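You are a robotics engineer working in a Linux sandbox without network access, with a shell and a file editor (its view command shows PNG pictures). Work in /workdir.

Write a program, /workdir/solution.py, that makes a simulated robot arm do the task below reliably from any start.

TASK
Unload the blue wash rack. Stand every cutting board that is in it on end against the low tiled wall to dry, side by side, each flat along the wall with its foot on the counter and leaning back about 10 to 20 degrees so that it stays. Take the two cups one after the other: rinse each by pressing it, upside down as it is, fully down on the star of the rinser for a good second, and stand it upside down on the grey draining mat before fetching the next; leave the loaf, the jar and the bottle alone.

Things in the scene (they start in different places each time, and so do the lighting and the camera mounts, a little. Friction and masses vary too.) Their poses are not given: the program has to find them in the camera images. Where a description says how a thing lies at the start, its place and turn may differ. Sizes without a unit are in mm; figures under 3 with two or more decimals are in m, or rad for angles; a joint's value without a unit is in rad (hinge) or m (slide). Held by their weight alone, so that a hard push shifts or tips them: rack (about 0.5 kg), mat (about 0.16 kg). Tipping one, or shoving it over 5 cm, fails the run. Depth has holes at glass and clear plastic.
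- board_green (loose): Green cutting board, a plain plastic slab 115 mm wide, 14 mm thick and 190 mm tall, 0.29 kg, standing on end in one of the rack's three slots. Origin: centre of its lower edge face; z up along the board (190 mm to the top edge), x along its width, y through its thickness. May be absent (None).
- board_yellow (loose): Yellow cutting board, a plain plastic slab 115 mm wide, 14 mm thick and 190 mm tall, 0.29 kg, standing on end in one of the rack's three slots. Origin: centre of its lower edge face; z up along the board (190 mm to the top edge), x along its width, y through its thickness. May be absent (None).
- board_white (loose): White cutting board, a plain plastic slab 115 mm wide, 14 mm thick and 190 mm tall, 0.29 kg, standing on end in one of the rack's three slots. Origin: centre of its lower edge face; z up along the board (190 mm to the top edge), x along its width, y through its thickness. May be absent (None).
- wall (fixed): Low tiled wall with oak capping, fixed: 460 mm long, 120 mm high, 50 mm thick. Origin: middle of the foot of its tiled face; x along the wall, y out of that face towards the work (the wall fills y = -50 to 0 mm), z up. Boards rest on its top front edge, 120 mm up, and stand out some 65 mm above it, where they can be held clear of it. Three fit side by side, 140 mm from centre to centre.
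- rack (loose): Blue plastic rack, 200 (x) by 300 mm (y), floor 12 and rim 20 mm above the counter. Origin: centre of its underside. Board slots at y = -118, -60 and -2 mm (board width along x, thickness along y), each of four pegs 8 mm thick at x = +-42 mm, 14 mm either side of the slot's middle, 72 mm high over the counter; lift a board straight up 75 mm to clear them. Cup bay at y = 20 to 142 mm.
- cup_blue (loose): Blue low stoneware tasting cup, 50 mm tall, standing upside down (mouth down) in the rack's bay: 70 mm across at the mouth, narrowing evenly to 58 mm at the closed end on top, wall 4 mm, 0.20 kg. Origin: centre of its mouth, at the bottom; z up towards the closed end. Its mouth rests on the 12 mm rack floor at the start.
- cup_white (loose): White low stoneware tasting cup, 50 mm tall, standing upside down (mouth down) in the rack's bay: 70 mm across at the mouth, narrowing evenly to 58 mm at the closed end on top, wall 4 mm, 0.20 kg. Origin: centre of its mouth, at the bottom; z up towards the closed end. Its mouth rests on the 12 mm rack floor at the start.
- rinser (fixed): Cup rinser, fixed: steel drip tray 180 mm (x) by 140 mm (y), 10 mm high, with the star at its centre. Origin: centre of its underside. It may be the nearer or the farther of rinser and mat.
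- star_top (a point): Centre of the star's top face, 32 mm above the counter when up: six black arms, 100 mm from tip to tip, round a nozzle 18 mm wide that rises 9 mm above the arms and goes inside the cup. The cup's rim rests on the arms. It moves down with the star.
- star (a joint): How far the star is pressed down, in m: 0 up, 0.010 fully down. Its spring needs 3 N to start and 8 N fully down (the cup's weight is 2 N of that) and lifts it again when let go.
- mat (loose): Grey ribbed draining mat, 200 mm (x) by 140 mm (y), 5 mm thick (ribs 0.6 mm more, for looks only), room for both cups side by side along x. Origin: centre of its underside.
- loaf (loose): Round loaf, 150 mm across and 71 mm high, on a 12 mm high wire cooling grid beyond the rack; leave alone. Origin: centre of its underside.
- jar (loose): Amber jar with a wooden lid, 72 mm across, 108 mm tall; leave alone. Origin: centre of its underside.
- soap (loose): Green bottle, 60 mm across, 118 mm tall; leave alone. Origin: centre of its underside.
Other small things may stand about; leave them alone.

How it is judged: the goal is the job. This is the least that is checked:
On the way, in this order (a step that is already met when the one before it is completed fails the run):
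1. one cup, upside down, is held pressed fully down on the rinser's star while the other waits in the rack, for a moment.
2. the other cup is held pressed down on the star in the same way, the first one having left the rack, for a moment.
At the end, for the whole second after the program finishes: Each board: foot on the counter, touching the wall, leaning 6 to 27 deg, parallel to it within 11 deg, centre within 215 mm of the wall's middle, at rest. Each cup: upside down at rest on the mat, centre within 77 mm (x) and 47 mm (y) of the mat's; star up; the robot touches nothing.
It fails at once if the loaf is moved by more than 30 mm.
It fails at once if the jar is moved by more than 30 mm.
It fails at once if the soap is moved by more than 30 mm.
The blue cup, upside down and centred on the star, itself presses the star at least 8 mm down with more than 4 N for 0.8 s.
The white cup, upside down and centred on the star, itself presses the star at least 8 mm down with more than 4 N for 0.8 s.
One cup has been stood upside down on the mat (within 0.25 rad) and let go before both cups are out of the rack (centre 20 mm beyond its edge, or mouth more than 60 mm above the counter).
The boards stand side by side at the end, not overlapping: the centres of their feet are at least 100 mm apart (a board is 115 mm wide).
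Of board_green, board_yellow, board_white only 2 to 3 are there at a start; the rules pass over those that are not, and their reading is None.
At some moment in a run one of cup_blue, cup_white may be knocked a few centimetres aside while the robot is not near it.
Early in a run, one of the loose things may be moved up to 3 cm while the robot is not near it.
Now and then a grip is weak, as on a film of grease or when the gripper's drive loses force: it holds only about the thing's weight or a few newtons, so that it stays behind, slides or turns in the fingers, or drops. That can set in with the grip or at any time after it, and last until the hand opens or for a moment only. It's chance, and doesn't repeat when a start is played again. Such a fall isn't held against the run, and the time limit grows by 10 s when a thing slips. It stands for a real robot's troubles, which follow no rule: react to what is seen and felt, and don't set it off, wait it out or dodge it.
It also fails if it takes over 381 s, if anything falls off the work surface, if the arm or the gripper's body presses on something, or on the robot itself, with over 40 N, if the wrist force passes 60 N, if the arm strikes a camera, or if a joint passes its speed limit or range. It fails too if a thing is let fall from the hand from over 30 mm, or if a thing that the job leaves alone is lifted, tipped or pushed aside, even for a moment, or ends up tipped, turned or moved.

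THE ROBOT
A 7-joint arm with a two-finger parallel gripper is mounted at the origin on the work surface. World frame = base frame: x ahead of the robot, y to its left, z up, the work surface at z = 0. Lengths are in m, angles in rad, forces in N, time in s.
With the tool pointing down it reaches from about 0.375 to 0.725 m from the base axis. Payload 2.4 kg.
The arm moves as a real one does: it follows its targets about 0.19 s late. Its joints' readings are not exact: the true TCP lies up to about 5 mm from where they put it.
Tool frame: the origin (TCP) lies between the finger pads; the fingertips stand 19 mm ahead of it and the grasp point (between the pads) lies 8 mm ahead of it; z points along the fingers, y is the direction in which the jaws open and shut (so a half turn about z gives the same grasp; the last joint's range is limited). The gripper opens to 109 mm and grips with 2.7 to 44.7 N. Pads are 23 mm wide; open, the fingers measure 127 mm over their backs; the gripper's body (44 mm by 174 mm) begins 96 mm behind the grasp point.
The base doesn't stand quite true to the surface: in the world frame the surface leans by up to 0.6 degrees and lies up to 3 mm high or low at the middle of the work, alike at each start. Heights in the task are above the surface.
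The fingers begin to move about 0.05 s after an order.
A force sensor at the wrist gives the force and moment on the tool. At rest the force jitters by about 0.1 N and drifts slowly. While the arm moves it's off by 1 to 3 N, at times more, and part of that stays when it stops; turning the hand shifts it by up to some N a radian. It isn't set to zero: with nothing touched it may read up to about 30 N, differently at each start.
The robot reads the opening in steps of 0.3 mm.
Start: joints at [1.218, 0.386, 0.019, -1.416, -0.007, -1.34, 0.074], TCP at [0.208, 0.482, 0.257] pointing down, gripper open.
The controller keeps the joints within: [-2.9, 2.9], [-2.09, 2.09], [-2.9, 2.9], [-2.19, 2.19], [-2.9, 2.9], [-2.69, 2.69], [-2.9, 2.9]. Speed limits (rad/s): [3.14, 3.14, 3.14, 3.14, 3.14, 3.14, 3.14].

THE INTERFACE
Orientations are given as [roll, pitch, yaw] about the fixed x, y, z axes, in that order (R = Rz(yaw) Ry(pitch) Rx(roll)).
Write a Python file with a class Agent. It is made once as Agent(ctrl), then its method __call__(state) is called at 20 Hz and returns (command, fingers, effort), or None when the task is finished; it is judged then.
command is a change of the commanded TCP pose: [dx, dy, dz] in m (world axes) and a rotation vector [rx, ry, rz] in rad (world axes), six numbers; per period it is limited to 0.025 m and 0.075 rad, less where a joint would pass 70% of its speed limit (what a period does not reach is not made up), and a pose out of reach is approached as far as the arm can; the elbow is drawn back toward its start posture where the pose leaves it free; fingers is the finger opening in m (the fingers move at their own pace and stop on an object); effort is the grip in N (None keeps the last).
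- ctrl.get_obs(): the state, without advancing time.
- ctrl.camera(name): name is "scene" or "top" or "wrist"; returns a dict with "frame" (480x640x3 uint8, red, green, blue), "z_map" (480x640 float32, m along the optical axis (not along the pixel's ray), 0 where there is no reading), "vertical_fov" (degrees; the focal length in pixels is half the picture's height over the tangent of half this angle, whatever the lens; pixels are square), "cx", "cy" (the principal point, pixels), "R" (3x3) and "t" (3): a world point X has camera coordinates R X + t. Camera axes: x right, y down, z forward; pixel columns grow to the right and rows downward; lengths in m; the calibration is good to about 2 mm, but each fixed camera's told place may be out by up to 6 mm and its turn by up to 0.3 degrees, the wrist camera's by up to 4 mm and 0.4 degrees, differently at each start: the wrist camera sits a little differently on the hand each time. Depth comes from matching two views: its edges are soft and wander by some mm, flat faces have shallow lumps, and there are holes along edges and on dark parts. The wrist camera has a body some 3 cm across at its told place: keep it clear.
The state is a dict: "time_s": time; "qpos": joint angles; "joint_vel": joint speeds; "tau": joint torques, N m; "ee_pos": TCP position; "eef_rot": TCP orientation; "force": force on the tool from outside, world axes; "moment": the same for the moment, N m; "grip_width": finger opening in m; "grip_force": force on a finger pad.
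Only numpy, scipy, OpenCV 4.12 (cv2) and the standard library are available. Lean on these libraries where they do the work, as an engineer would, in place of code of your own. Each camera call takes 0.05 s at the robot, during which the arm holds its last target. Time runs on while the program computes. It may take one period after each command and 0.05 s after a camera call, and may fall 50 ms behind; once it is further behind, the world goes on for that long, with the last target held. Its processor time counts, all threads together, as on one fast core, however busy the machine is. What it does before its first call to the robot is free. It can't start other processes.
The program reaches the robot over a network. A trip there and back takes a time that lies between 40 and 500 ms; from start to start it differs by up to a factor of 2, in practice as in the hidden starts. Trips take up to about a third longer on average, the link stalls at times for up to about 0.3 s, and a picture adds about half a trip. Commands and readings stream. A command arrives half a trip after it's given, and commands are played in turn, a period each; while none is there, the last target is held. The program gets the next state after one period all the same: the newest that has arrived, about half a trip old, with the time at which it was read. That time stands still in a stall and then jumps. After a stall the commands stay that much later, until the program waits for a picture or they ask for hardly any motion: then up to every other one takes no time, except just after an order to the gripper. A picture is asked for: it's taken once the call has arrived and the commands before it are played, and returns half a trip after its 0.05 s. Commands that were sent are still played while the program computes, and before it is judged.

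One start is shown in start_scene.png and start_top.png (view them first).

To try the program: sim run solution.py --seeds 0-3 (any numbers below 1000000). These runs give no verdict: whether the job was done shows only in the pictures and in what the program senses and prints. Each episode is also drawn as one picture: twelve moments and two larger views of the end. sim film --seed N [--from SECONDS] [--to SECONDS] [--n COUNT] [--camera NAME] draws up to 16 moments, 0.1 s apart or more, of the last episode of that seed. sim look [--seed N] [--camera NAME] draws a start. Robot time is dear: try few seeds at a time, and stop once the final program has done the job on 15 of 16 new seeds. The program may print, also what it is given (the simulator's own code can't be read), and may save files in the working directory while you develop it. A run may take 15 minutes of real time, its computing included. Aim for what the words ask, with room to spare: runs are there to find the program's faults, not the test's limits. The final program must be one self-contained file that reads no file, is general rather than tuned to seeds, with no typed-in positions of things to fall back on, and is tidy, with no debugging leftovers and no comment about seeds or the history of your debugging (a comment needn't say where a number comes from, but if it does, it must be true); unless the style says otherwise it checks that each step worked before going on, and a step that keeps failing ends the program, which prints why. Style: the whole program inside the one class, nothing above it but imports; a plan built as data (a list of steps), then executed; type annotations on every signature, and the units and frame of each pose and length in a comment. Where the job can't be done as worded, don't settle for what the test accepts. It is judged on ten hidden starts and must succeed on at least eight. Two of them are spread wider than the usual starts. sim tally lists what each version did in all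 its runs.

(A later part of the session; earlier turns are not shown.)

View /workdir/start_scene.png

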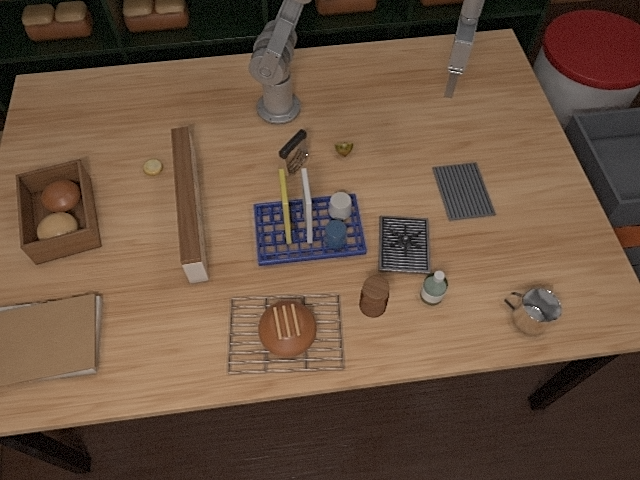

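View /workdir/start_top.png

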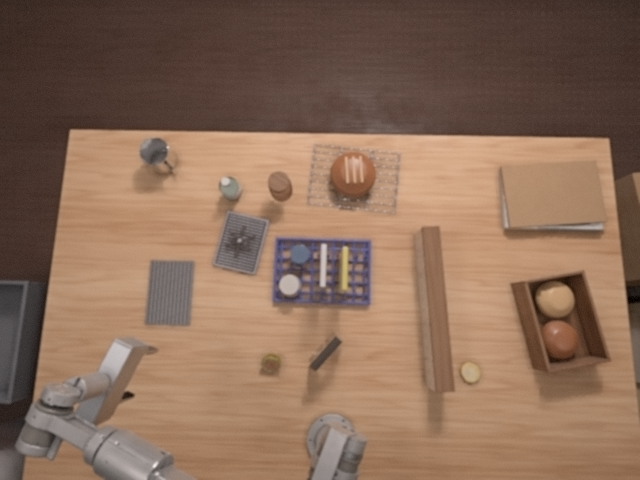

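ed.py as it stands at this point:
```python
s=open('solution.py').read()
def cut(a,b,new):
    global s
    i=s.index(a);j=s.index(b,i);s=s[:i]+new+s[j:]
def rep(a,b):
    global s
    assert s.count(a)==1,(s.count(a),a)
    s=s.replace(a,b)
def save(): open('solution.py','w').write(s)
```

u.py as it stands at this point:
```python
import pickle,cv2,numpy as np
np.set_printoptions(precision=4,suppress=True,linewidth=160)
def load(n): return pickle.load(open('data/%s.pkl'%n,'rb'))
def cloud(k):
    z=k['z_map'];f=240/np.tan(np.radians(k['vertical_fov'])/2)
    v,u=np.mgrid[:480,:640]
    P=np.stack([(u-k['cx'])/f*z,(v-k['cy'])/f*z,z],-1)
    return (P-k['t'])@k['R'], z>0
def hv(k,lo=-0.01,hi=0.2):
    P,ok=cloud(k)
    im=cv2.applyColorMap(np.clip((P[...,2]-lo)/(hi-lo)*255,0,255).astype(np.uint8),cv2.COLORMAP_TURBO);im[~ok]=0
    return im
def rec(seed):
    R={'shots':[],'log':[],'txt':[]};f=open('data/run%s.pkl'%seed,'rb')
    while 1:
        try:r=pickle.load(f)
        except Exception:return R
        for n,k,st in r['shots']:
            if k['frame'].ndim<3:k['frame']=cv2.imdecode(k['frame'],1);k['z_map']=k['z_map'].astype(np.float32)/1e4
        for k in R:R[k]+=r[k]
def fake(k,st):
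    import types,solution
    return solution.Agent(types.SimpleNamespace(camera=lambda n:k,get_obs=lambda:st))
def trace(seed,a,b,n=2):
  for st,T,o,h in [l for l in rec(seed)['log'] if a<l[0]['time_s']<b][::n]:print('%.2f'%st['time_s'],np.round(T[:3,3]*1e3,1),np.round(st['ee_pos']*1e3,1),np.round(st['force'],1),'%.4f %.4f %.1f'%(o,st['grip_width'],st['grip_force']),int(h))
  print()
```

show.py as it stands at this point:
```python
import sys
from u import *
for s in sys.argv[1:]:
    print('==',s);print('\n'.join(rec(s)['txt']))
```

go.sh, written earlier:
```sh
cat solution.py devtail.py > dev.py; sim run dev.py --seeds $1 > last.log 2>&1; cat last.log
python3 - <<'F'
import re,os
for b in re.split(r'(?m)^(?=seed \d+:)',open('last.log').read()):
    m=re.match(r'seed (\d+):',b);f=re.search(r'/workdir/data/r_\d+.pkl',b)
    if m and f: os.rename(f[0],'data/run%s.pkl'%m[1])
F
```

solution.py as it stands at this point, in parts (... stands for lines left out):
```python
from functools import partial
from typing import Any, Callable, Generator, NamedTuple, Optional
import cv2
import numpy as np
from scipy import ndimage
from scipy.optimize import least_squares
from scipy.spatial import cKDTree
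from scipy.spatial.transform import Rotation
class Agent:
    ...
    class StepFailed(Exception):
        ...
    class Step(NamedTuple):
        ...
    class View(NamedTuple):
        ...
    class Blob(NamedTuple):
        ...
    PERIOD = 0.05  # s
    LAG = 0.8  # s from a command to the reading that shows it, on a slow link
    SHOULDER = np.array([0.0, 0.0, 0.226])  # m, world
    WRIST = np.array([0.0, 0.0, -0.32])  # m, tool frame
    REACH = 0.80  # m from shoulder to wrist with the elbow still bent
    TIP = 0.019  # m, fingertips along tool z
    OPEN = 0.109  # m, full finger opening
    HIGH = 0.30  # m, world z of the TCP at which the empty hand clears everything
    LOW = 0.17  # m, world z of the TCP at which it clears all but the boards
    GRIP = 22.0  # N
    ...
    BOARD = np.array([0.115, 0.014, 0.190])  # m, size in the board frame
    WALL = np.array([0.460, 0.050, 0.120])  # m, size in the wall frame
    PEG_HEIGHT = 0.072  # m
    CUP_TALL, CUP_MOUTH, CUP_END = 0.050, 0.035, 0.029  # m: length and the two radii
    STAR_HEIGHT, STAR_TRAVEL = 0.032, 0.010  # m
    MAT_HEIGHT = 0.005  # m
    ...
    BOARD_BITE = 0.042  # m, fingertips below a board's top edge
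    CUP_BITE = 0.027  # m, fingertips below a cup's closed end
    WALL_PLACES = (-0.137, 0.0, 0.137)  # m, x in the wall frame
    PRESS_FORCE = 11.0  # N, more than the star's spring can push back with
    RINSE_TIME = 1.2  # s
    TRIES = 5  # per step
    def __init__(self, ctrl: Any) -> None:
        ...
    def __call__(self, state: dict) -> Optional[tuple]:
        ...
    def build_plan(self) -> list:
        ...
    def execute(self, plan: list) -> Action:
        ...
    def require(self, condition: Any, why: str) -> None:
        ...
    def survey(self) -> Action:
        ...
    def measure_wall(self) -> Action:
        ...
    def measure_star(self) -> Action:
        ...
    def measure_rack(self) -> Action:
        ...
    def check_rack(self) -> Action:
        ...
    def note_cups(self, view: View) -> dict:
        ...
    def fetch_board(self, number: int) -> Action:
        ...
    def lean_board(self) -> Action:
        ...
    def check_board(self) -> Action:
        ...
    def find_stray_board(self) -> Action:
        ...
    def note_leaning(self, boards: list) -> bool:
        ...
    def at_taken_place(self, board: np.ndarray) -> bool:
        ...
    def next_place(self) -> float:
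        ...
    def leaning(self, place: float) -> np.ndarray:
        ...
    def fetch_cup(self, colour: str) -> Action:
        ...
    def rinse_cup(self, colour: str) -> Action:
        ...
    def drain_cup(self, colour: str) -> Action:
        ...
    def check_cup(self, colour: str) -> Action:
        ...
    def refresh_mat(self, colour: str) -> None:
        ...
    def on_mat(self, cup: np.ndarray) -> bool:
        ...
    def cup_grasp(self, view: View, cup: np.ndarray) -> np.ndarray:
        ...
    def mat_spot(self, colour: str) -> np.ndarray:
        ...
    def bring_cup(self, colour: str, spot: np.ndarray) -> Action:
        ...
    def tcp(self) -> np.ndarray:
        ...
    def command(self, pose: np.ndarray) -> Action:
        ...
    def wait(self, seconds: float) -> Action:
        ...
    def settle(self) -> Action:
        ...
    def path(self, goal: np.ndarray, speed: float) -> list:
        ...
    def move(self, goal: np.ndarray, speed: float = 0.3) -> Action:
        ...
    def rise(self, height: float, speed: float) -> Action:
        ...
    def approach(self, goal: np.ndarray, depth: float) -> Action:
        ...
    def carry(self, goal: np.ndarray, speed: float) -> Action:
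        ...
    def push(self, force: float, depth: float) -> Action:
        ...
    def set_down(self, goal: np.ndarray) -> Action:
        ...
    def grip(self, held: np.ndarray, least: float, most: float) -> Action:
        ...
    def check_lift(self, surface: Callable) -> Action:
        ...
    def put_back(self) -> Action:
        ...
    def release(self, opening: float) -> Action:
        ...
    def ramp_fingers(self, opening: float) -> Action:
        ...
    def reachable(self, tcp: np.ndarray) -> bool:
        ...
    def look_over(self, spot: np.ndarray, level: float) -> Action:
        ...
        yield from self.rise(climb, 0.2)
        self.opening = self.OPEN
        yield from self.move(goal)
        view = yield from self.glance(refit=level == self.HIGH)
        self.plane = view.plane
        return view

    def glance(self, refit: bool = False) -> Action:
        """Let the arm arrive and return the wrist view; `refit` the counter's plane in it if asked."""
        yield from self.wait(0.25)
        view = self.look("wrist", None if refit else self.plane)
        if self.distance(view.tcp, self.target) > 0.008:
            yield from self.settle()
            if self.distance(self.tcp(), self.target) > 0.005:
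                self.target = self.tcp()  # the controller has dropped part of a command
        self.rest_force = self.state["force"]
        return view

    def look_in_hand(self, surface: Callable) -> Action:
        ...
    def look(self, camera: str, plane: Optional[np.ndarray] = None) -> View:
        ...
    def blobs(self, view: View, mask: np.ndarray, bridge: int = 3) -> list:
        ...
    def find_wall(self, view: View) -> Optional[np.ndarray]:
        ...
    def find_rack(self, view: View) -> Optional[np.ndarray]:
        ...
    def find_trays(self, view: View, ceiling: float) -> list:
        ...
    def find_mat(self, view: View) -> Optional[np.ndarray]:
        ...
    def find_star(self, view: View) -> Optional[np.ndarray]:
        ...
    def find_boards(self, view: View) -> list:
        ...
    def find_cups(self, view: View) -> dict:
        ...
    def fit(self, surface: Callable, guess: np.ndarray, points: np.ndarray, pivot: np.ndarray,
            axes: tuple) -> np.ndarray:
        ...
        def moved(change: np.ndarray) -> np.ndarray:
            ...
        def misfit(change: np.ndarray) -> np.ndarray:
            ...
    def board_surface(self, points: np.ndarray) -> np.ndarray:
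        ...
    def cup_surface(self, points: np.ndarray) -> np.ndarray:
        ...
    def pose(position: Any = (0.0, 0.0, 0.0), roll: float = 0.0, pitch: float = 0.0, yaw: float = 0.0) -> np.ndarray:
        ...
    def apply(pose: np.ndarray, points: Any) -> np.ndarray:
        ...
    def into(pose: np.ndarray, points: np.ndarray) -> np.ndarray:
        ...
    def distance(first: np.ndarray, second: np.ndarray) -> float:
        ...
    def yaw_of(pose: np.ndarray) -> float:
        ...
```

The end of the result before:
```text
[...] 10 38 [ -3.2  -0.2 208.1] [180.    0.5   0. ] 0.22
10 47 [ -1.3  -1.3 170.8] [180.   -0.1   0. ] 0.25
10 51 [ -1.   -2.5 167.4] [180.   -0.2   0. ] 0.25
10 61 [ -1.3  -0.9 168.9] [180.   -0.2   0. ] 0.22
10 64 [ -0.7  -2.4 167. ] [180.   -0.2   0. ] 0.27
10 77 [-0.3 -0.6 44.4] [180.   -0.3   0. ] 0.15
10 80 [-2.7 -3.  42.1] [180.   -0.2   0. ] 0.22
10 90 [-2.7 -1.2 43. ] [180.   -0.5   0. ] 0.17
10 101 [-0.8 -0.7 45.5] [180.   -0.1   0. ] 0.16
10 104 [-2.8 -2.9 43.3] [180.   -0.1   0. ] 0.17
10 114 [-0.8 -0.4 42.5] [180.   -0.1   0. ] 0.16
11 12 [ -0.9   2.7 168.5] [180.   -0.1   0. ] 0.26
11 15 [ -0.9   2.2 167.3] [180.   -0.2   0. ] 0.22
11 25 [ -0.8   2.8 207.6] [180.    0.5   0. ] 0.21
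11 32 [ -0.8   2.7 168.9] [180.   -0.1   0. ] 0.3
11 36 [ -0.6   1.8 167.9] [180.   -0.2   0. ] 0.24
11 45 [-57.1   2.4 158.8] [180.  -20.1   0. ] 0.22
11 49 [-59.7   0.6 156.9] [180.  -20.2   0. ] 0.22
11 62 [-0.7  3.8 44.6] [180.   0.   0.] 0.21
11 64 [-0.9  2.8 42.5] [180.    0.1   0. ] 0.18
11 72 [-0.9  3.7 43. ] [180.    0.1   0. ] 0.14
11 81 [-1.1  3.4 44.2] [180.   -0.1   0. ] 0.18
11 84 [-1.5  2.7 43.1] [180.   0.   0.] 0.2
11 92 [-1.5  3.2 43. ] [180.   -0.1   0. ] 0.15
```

```bash
cd /workdir; python3 - <<'E'
from ed import *
rep('''    def glance(''','''    def look_at_wall(self, place: float) -> Action:
        """Return a wrist view of the wall's front about `place` (m, wall frame x)."""
        return (yield from self.look_over(self.apply(self.wall, [place, 0.13, 0.0])[:2], self.HIGH))

    def glance(''')
save()
E
cat > show.py <<'E'
import sys,re
from u import *
for s in sys.argv[1:]:
    T=rec(s)['txt'];print('==',s)
    for i,t in enumerate(T):
        if 'wall [' in t or 'push' in t or (i and 'push' in T[i-1]) or i==len(T)-1: print(t)
E
time bash go.sh 16-23; python3 show.py {16..23}
```

```text
seed 16: ran (95.84 s, 0.9 s of it while the program computed)
  peaks (forces smoothed over 0.04 s; joint_speed as a share of its limit): {'wrist_N': 18.25, 'joint_speed': 0.66}
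  printed:
    /workdir/data/r_5820542023.pkl
    Done: the boards lean on the wall and both cups are rinsed and on the mat.
seed 17: ran (93.58 s, 1.02 s of it while the program computed)
  peaks (forces smoothed over 0.04 s; joint_speed as a share of its limit): {'wrist_N': 17.65, 'joint_speed': 0.36}
  printed:
    /workdir/data/r_5828813700.pkl
    45.2 s, rinse the blue cup and stand it on the mat: it slid in the fingers
    Done: the boards lean on the wall and both cups are rinsed and on the mat.
seed 18: ran (96.75 s, 0.92 s of it while the program computed)
  peaks (forces smoothed over 0.04 s; joint_speed as a share of its limit): {'wrist_N': 22.18, 'joint_speed': 0.28}
  printed:
    /workdir/data/r_6185659094.pkl
    Done: the boards lean on the wall and both cups are rinsed and on the mat.
seed 19: ran (81.11 s, 0.87 s of it while the program computed)
  peaks (forces smoothed over 0.04 s; joint_speed as a share of its limit): {'wrist_N': 15.71, 'joint_speed': 0.42}
  printed:
    /workdir/data/r_5819581342.pkl
    Done: the boards lean on the wall and both cups are rinsed and on the mat.
seed 20: ran (80.96 s, 0.86 s of it while the program computed)
  peaks (forces smoothed over 0.04 s; joint_speed as a share of its limit): {'wrist_N': 20.28, 'joint_speed': 0.32}
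  printed:
    /workdir/data/r_3226955156.pkl
    Done: the boards lean on the wall and both cups are rinsed and on the mat.
seed 21: ran (99.91 s, 0.88 s of it while the program computed)
  peaks (forces smoothed over 0.04 s; joint_speed as a share of its limit): {'wrist_N': 18.72, 'joint_speed': 0.35}
  printed:
    /workdir/data/r_7926474968.pkl
    Done: the boards lean on the wall and both cups are rinsed and on the mat.
seed 22: ran (97.21 s, 0.83 s of it while the program computed)
  peaks (forces smoothed over 0.04 s; joint_speed as a share of its limit): {'wrist_N': 16.13, 'joint_speed': 0.33}
  printed:
    /workdir/data/r_4265744511.pkl
    Done: the boards lean on the wall and both cups are rinsed and on the mat.
seed 23: ran (87.27 s, 0.56 s of it while the program computed)
  peaks (forces smoothed over 0.04 s; joint_speed as a share of its limit): {'wrist_N': 24.17, 'joint_speed': 0.35}
  printed:
    /workdir/data/r_9488917200.pkl
    Done: the boards lean on the wall and both cups are rinsed and on the mat.
seed 16 drawn, picture: /workdir/pics/film_33_16.png
seed 17 drawn, picture: /workdir/pics/film_33_17.png
seed 18 drawn, picture: /workdir/pics/film_33_18.png
seed 19 drawn, picture: /workdir/pics/film_33_19.png
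seed 20 drawn, picture: /workdir/pics/film_33_20.png
seed 21 drawn, picture: /workdir/pics/film_33_21.png
seed 22 drawn, picture: /workdir/pics/film_33_22.png
seed 23 drawn, picture: /workdir/pics/film_33_23.png
8 run
== 16
8.3 wall [ 550.4 -392.     9.2] [ 0.  -0.6 -1.5] [0.3043 0.3076 0.2494]
22.4 push True 5.8 1.4 2.6
25.5 boards(wall) ['[-136.6   39.8   -0.2] [16.   0.1  0.1]']
39.0 push True 5.4 0.6 2.2
42.0 boards(wall) ['[ 0.2 37.8 -0. ] [14.7  0.1  0.2]']
57.4 push True 6.0 0.1 11.2
60.2 inhand [-0.8  1.4 43.9] [-180.    -0.3    0. ] 0.0615 21.7
65.8 push True 6.0 1.6 4.2
68.1 cups(mat) {'blue': '[-44.9  -0.9   3. ] [ 0.  -0.8 -5.4]'}
80.0 push True 6.6 0.2 11.9
83.0 inhand [-0.8  1.3 43.9] [-180.    -0.1    0. ] 0.0617 21.7
88.2 push True 5.2 0.4 3.0
90.5 cups(mat) {'white': '[47.2 -0.6  4.1] [-0.  -0.8 -5.4]', 'blue': '[-44.4  -1.    3.2] [-0.1 -0.8 -5.4]'}
94.2 cups(mat) {'white': '[53.6 10.6  5.1] [-0.3 -0.4 -5.4]', 'blue': '[-37.5  10.1   4.2] [-0.1 -0.9 -5.4]'}
== 17
6.7 wall [ 424.8 -416.9    8.2] [-0.  -0.7 -1.4] [0.2386 0.2557 0.2609]
19.6 push True 4.8 1.0 3.9
22.4 boards(wall) ['[-136.3   39.1    0.2] [15.7  0.1 -0.2]']
33.6 push True 1.8 -2.5 3.1
36.3 boards(wall) ['[ 0.2 39.7  0.1] [15.6  0.2 -0.1]']
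58.2 push True 5.6 0.3 10.7
60.8 inhand [-0.7  1.3 44. ] [-180.    0.    0.] 0.0612 21.7
65.4 push True 4.0 -0.4 4.0
67.4 cups(mat) {'blue': '[-44.7  -0.5   4.9] [-0.3 -0.8  3.2]'}
79.9 push True 5.4 0.5 11.7
82.5 inhand [-0.7  1.4 44. ] [-180.     0.1    0. ] 0.0615 21.7
86.8 push True 3.4 -1.5 2.6
88.9 cups(mat) {'white': '[47.3 -0.3  5.9] [-0.3 -0.7  2.2]', 'blue': '[-45.    0.7   4.7] [-0.2 -0.8  2.2]'}
92.0 cups(mat) {'white': '[48.9  1.3  5.3] [-0.2 -0.9  3.5]', 'blue': '[-43.6  -0.4   4.2] [-0.3 -0.8  3.5]'}
== 18
6.7 wall [ 411.7 -230.     6.3] [ 0.  -0.7 -3.3] [   inf 0.0831 0.071 ]
18.6 push True 4.0 0.3 2.7
21.5 boards(wall) ['[-136.7   40.8    0.8] [16.6  0.2 -0.1]']
31.8 push True 4.2 0.3 3.2
34.8 boards(wall) ['[ 50.  204.2  10.1] [-0.4  0.3  6.7]', '[ 0.  40.2  0.6] [15.9  0.2 -0.1]']
45.1 push True 4.4 0.3 2.4
48.0 boards(wall) ['[136.7  39.6   0.6] [15.3  0.2 -0.1]']
62.1 push True 4.8 -0.2 11.4
64.9 inhand [-1.6  2.5 43.8] [180.   0. -10.] 0.0612 21.7
69.6 push True 4.4 -0.2 2.8
71.9 cups(mat) {'blue': '[-44.5  -0.6   4.4] [ 0.  -0.6  6.7]'}
82.6 push True 5.2 -0.1 12.6
85.3 inhand [-0.9  2.5 43.7] [-180.     0.1    0. ] 0.0617 21.7
89.8 push True 3.2 -1.3 2.2
91.9 cups(mat) {'white': '[47.4 -0.5  5.4] [-0.1 -0.7  6.2]', 'blue': '[-42.9   0.3   4.3] [-0.1 -0.9  6.2]'}
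95.2 cups(mat) {'white': '[51.8 -3.8  5.5] [-0.4 -0.6  6.4]', 'blue': '[-37.7  -4.9   4.4] [-0.3 -0.5  6.4]'}
== 19
6.4 wall [ 372.1 -346.6    1.8] [ 0.  -0.9 -4.4] [0.1436 0.2744 0.2835]
18.3 push True 1.8 -2.4 3.8
21.0 boards(wall) ['[-136.7   39.9    2.9] [15.8  0.2  0.1]']
32.0 push True 2.0 -1.6 4.6
34.7 boards(wall) ['[ 0.5 40.5  2.6] [15.5  0.2  0. ]']
48.0 push True 3.4 -1.3 12.1
50.5 inhand [-0.7 -0.1 43.1] [-180.     0.1    0. ] 0.0622 21.7
54.6 push True 2.4 -1.8 2.9
56.6 cups(mat) {'blue': '[-43.9   0.1   5.6] [ 0.1 -1.1 -5.1]'}
68.6 push True 3.4 -1.3 8.0
71.1 inhand [-1.2 -0.1 43.4] [-180.     0.1    0. ] 0.0625 21.7
74.9 push True 1.4 -3.0 4.2
76.8 cups(mat) {'white': '[47.9 -0.2  6.8] [-0.  -1.  -4.5]', 'blue': '[-45.3  -1.3   5.1] [ 0.2 -1.  -4.5]'}
79.6 cups(mat) {'white': '[48.7 -1.7  6. ] [ 0.1 -1.  -4.4]', 'blue': '[-43.4  -2.1   4.2] [-0.1 -0.9 -4.4]'}
== 20
6.7 wall [ 455.5 -273.4    4.9] [ 0.  -0.5  0.3] [0.1232 0.1495 0.1591]
18.5 push True 3.6 -0.1 3.6
21.2 boards(wall) ['[-136.    41.4    1.1] [16.3  0.   0. ]']
32.2 push True 3.0 -0.7 2.4
35.0 boards(wall) ['[ 1.  40.9  1.5] [16.1  0.   0. ]']
48.1 push True 3.8 -1.0 10.7
50.6 inhand [-1.3  2.1 43.6] [180.   0. -30.] 0.062 21.7
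55.0 push True 3.4 -0.2 3.7
57.0 cups(mat) {'blue': '[-45.1   0.2   4.2] [ 0.3 -0.5  5.1]'}
67.6 push True 4.4 -0.8 11.6
70.2 inhand [-0.4  1.9 43.6] [-180.    -0.1    0. ] 0.062 21.7
74.1 push True 2.4 -1.4 3.5
76.2 cups(mat) {'white': '[54.6  0.   5.3] [ 0.2 -0.6  4.7]', 'blue': '[-34.7   0.7   4.7] [ 0.1 -0.6  4.7]'}
79.4 cups(mat) {'white': '[46.5  5.2  5.2] [ 0.1 -0.5  4.3]', 'blue': '[-42.8   6.6   4.6] [ 0.1 -0.6  4.3]'}
== 21
6.7 wall [ 408.5 -279.8    5.7] [ 0.  -0.8 -3.7] [0.0903 0.1496 0.1366]
20.1 push True 4.6 0.7 2.5
23.0 boards(wall) ['[-136.1   38.     0.1] [14.8  0.1 -0. ]']
34.2 push True 5.2 1.0 4.7
37.1 boards(wall) ['[ 1.1 38.9  0.1] [15.1  0.  -0. ]']
48.2 push True 5.2 1.1 2.5
51.2 boards(wall) ['[137.8  38.7  -0.1] [14.9  0.1  0. ]']
64.6 push True 6.0 -0.0 11.1
67.5 inhand [-0.7  2.3 43.8] [-180.     0.1    0. ] 0.062 21.7
72.3 push True 3.6 -1.0 4.2
74.4 cups(mat) {'blue': '[-44.7  -0.5   5.4] [-0.2 -0.8  4.6]'}
85.8 push True 6.0 0.1 11.8
88.6 inhand [-1.1  2.3 43.8] [-180.    -0.3    0. ] 0.062 21.7
92.9 push True 2.6 -2.1 3.3
95.1 cups(mat) {'white': '[47.3 -0.6  6.4] [-0.1 -0.9  4.6]', 'blue': '[-44.4  -0.5   5.3] [-0.1 -0.8  4.6]'}
98.3 cups(mat) {'white': '[52.9  8.4  5.4] [-0.2 -0.8  4.5]', 'blue': '[-39.1   7.5   4.2] [-0.4 -0.6  4.5]'}
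== 22
7.1 wall [ 417.4 -344.2    2.9] [ 0.  -0.8  1.6] [0.1726 0.2399 0.2395]
19.8 push True 4.0 0.1 3.3
22.6 boards(wall) ['[-135.4   39.6    0.9] [15.2  0.1  0.1]']
34.0 push True 4.2 0.4 3.7
36.7 boards(wall) ['[ 1.9 39.6  0.6] [15.2  0.1  0. ]']
48.3 push True 4.4 0.7 2.5
51.0 boards(wall) ['[138.8  39.2   0.1] [15.   0.1  0. ]']
63.8 push True 4.4 -0.3 10.9
66.4 inhand [-1.3  2.4 43.8] [-180.    -0.2    0. ] 0.0625 21.7
70.9 push True 3.6 -0.3 4.8
72.9 cups(mat) {'white': '[ 104.8 -138.2   12.4] [-0.1 -0.8  6.5]', 'blue': '[47.7 -0.6  4.6] [-0.1 -0.8  6.5]'}
83.7 push True 4.8 -0.1 11.8
86.3 inhand [-1.2  2.6 43.8] [-180.    -0.2    0. ] 0.0627 21.7
90.8 push True 4.8 1.1 2.6
92.8 cups(mat) {'blue': '[46.4 -1.3  4.8] [ 0.1 -1.2  6.3]', 'white': '[-44.2  -0.6   3.3] [-0.2 -1.   6.3]'}
95.8 cups(mat) {'blue': '[46.5 -7.8  5.5] [ 0.2 -0.9  5.7]', 'white': '[-44.5  -7.7   4. ] [-0.3 -0.9  5.7]'}
== 23
6.4 wall [ 419.7 -211.9    8.8] [ 0.  -0.5 -3.6] [0.2151 0.0907 0.0885]
19.4 push True 6.0 2.0 2.9
22.4 boards(wall) ['[-136.7   39.9   -0.8] [16.1  0.2 -0.1]']
33.6 push True 5.8 1.6 2.8
36.5 boards(wall) ['[ 0.2 39.5 -0.4] [15.6  0.1 -0. ]']
50.4 push True 5.8 0.5 10.9
53.2 inhand [ 2.   2.5 43.8] [-179.8    0.3   30. ] 0.0612 21.7
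58.4 push True 5.2 1.2 3.0
60.5 cups(mat) {'blue': '[-45.   -0.9   3.5] [-0.2 -0.5 -0.3]'}
72.9 push True 6.4 0.7 11.8
75.6 inhand [-1.8  2.3 44.1] [-180.    -0.1  -20. ] 0.0612 21.7
80.5 push True 4.6 0.2 4.2
82.5 cups(mat) {'white': '[46.8 -1.   4.4] [-0.1 -0.7 -0.3]', 'blue': '[-44.8  -0.4   3.7] [-0.1 -0.4 -0.3]'}
85.8 cups(mat) {'white': '[48.9 -4.1  5.1] [-0.2 -0.8  0.2]', 'blue': '[-42.1  -4.1   4.4] [-0.2 -0.5  0.2]'}

real	19m34.291s
user	0m0.171s
sys	0m0.057s
```

```bash
cd /workdir; python3 - <<'E'
from u import *
for s in range(16,24):
    R=rec(s);L=R['log'];l=max(L,key=lambda l:abs(l[0]['joint_vel']).max());st=l[0]
    print(s,round(st['time_s'],1),st['joint_vel'].round(1),st['qpos'].round(2),st['ee_pos'],'minq4',max(l[0]['qpos'][3] for l in L).round(2),'cupz',max(l[1][2,3] for l in L if l[3] and l[0]['grip_width']>.05).round(3))
    for n,k,st in R['shots'][:4]:
        if st['time_s']>.9:a=fake(k,st);print('    ',n,a.find_star(a.look(n)),end='')
    for n,k,st in R['shots'][4:]:
        if n=='scene':a=fake(k,st);m=a.find_mat(a.look(n));print('  mat',m if m is None else m[:2,3],end='')
    print()
cv2.imwrite('pics/a.png',np.vstack([np.hstack([cv2.imread('pics/film_33_%d.png'%s)[-450:,600:] for s in range(j,j+4)]) for j in(16,20)]))
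E
```

View /workdir/pics/a.png

```text
16 27.1 [ 0.9 -0.1 -0.1 -0.1 -0.3  0.2  2.1] [-0.33  0.3   0.03 -1.53  0.13 -1.28  0.38] [ 0.472  -0.1399  0.2574] minq4 -0.51 cupz 0.11
     top [0.484  0.5152 0.0345]     scene [0.4924 0.5265 0.033 ]     wrist [0.4885 0.5197 0.0396]  mat None  mat None
17 23.8 [ 0.8 -0.   0.3  0.  -0.3  0.1  1.1] [-0.45  0.18  0.19 -1.69  0.05 -1.28 -0.3 ] [ 0.4099 -0.1342  0.2579] minq4 -0.62 cupz 0.181
     scene [0.6219 0.2543 0.0334]     wrist [0.6194 0.2545 0.0415]  mat [0.5094 0.4462]  mat [0.5101 0.4456]
18 87.2 [ 0.2  0.4  0.1  0.9 -0.1 -0.4  0.3] [ 0.59  0.78  0.07 -1.18 -0.06 -1.19  0.77] [0.5575 0.3598 0.1044] minq4 -0.55 cupz 0.16
     top [0.5131 0.2405 0.0307]     scene [0.5152 0.2521 0.0258]     wrist [0.513  0.2402 0.0394]  mat [0.5364 0.4436]  mat [0.5356 0.4444]
19 22.2 [ 0.8  0.   0.5  0.  -0.3  0.2  1.3] [-0.45  0.02  0.2  -1.89  0.11 -1.24 -0.25] [ 0.3429 -0.0904  0.2527] minq4 -0.52 cupz 0.167
     scene [0.5474 0.3476 0.0357]     wrist [0.5507 0.3468 0.0358]  mat [0.4564 0.5406]  mat [0.4578 0.5405]
20 52.1 [ 0.1 -0.5 -0.2 -1.   0.1  0.5 -0.1] [ 0.78  0.64  0.05 -1.46 -0.04 -1.05  0.92] [0.432  0.4036 0.102 ] minq4 -0.61 cupz 0.108
     scene [0.4908 0.462  0.031 ]     wrist [0.4902 0.4705 0.0375]  mat None  mat None
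21 5.1 [-0.3 -0.6 -0.2 -1.1  0.1  0.5 -0.4] [ 0.51  0.63 -0.06 -0.9   0.03 -1.61  0.45] [0.5723 0.2603 0.3008] minq4 -0.5 cupz 0.133
     top [0.6159 0.3474 0.0373]     scene [0.6041 0.3409 0.0348]     wrist [0.6128 0.3348 0.0395]  mat None  mat None
22 23.8 [ 0.7  0.   0.3  0.1 -0.2  0.2  1.1] [-0.58  0.21  0.11 -1.68  0.13 -1.32 -0.55] [ 0.3762 -0.1867  0.2517] minq4 -0.69 cupz 0.121
     top [0.4329 0.5076 0.0362]     scene [0.4316 0.5215 0.0316]     wrist [0.4358 0.5098 0.0349]  mat [0.5006 0.321 ]  mat [0.5016 0.3216]
23 5.0 [-0.2 -0.6 -0.2 -1.1  0.   0.5 -0.4] [ 0.44  0.63 -0.07 -0.9   0.04 -1.61  0.37] [0.5901 0.2132 0.2999] minq4 -0.55 cupz 0.142
     top [0.6273 0.28   0.0363]     scene [0.6223 0.2876 0.0347]     wrist None  mat None  mat None
```

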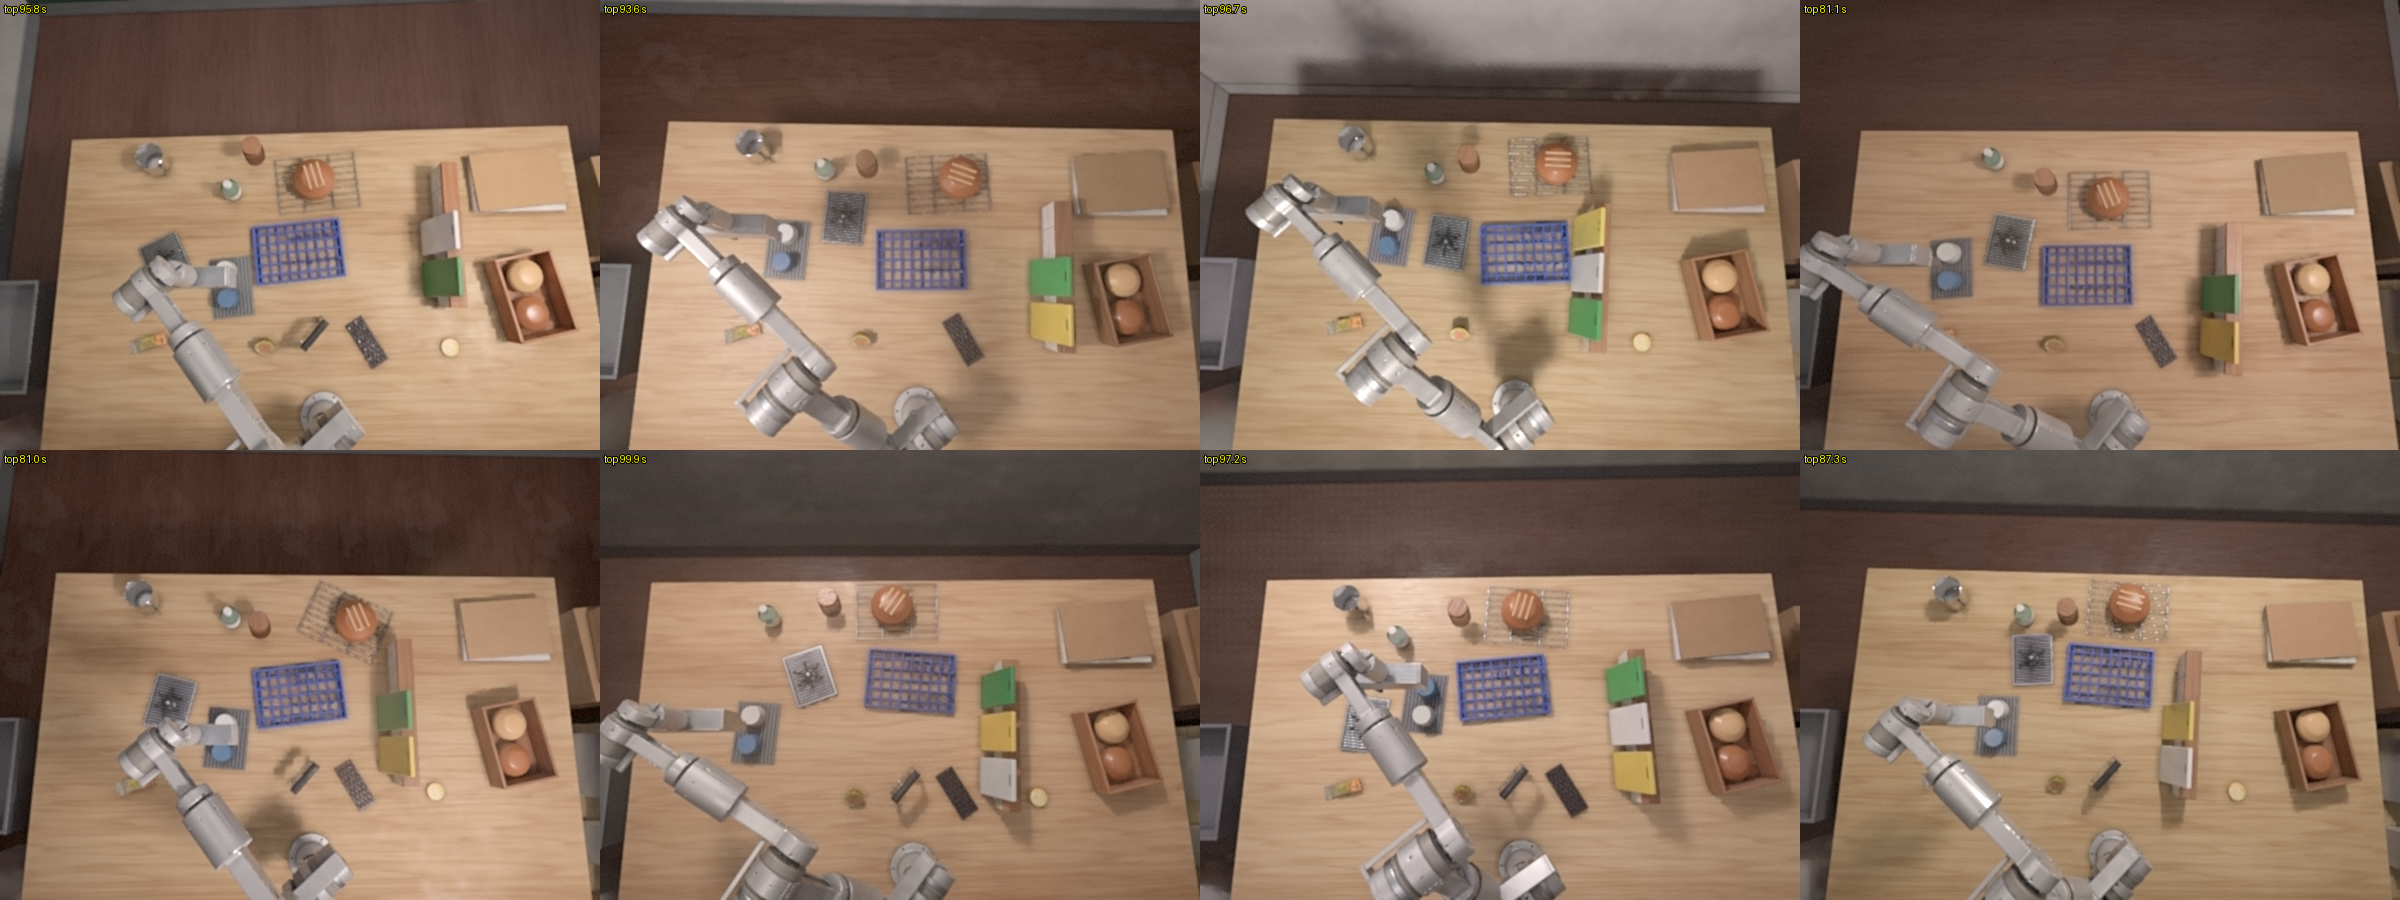

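```bash
cd /workdir; python3 - <<'E'
from u import *
ims=[]
for s,i in((16,'m'),(20,'m'),(21,'m'),(23,'m'),(23,'s'),(21,'s')):
    S=rec(s)['shots']
    n,k,st=[x for x in S if x[0]=='scene'][-1] if i=='m' else S[3]
    a=fake(k,st);v=a.look(n);H=cv2.cvtColor(v.rgb,cv2.COLOR_RGB2HSV)
    g=(H[...,1]<55)&(v.height>-.008)&(v.height<(.014 if i=='m' else .05))
    print(s,[(b.centre,round(b.length,3),round(b.width,3),np.median(b.heights).round(4)) for b in a.blobs(v,g,5) if b.length>.15])
    ims.append(np.hstack([k['frame'][...,::-1],np.dstack([H[...,1]*2,H[...,1]*2,g*255]).astype(np.uint8)]))
cv2.imwrite('pics/a.png',np.vstack([np.hstack(ims[j:j+2]) for j in(0,2,4)]))
E
```

View /workdir/pics/a.png

```text
16 [(array([0.473 , 0.1492]), 0.462, 0.298, np.float64(0.0036)), (array([0.4967, 0.5248]), 0.179, 0.141, np.float64(0.0118))]
20 [(array([0.4767, 0.1254]), 0.547, 0.29, np.float64(0.0036)), (array([0.4934, 0.4686]), 0.182, 0.142, np.float64(0.0091))]
21 [(array([0.4282, 0.5662]), 0.202, 0.046, np.float64(0.004)), (array([ 0.5807, -0.0012]), 0.315, 0.225, np.float64(0.0033)), (array([0.6101, 0.3394]), 0.178, 0.14, np.float64(0.0104))]
23 [(array([0.5711, 0.024 ]), 0.315, 0.225, np.float64(0.0034)), (array([0.6306, 0.2895]), 0.176, 0.139, np.float64(0.0115))]
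23 [(array([0.6282, 0.2848]), 0.18, 0.141, np.float64(0.0114)), (array([0.6237, 0.1261]), 0.271, 0.137, np.float64(0.0041)), (array([0.4197, 0.3935]), 0.161, 0.138, np.float64(0.005))]
21 [(array([0.6114, 0.3345]), 0.18, 0.139, np.float64(0.0114)), (array([0.5978, 0.0874]), 0.212, 0.119, np.float64(0.0047)), (array([0.4273, 0.5048]), 0.198, 0.136, np.float64(0.005))]
```

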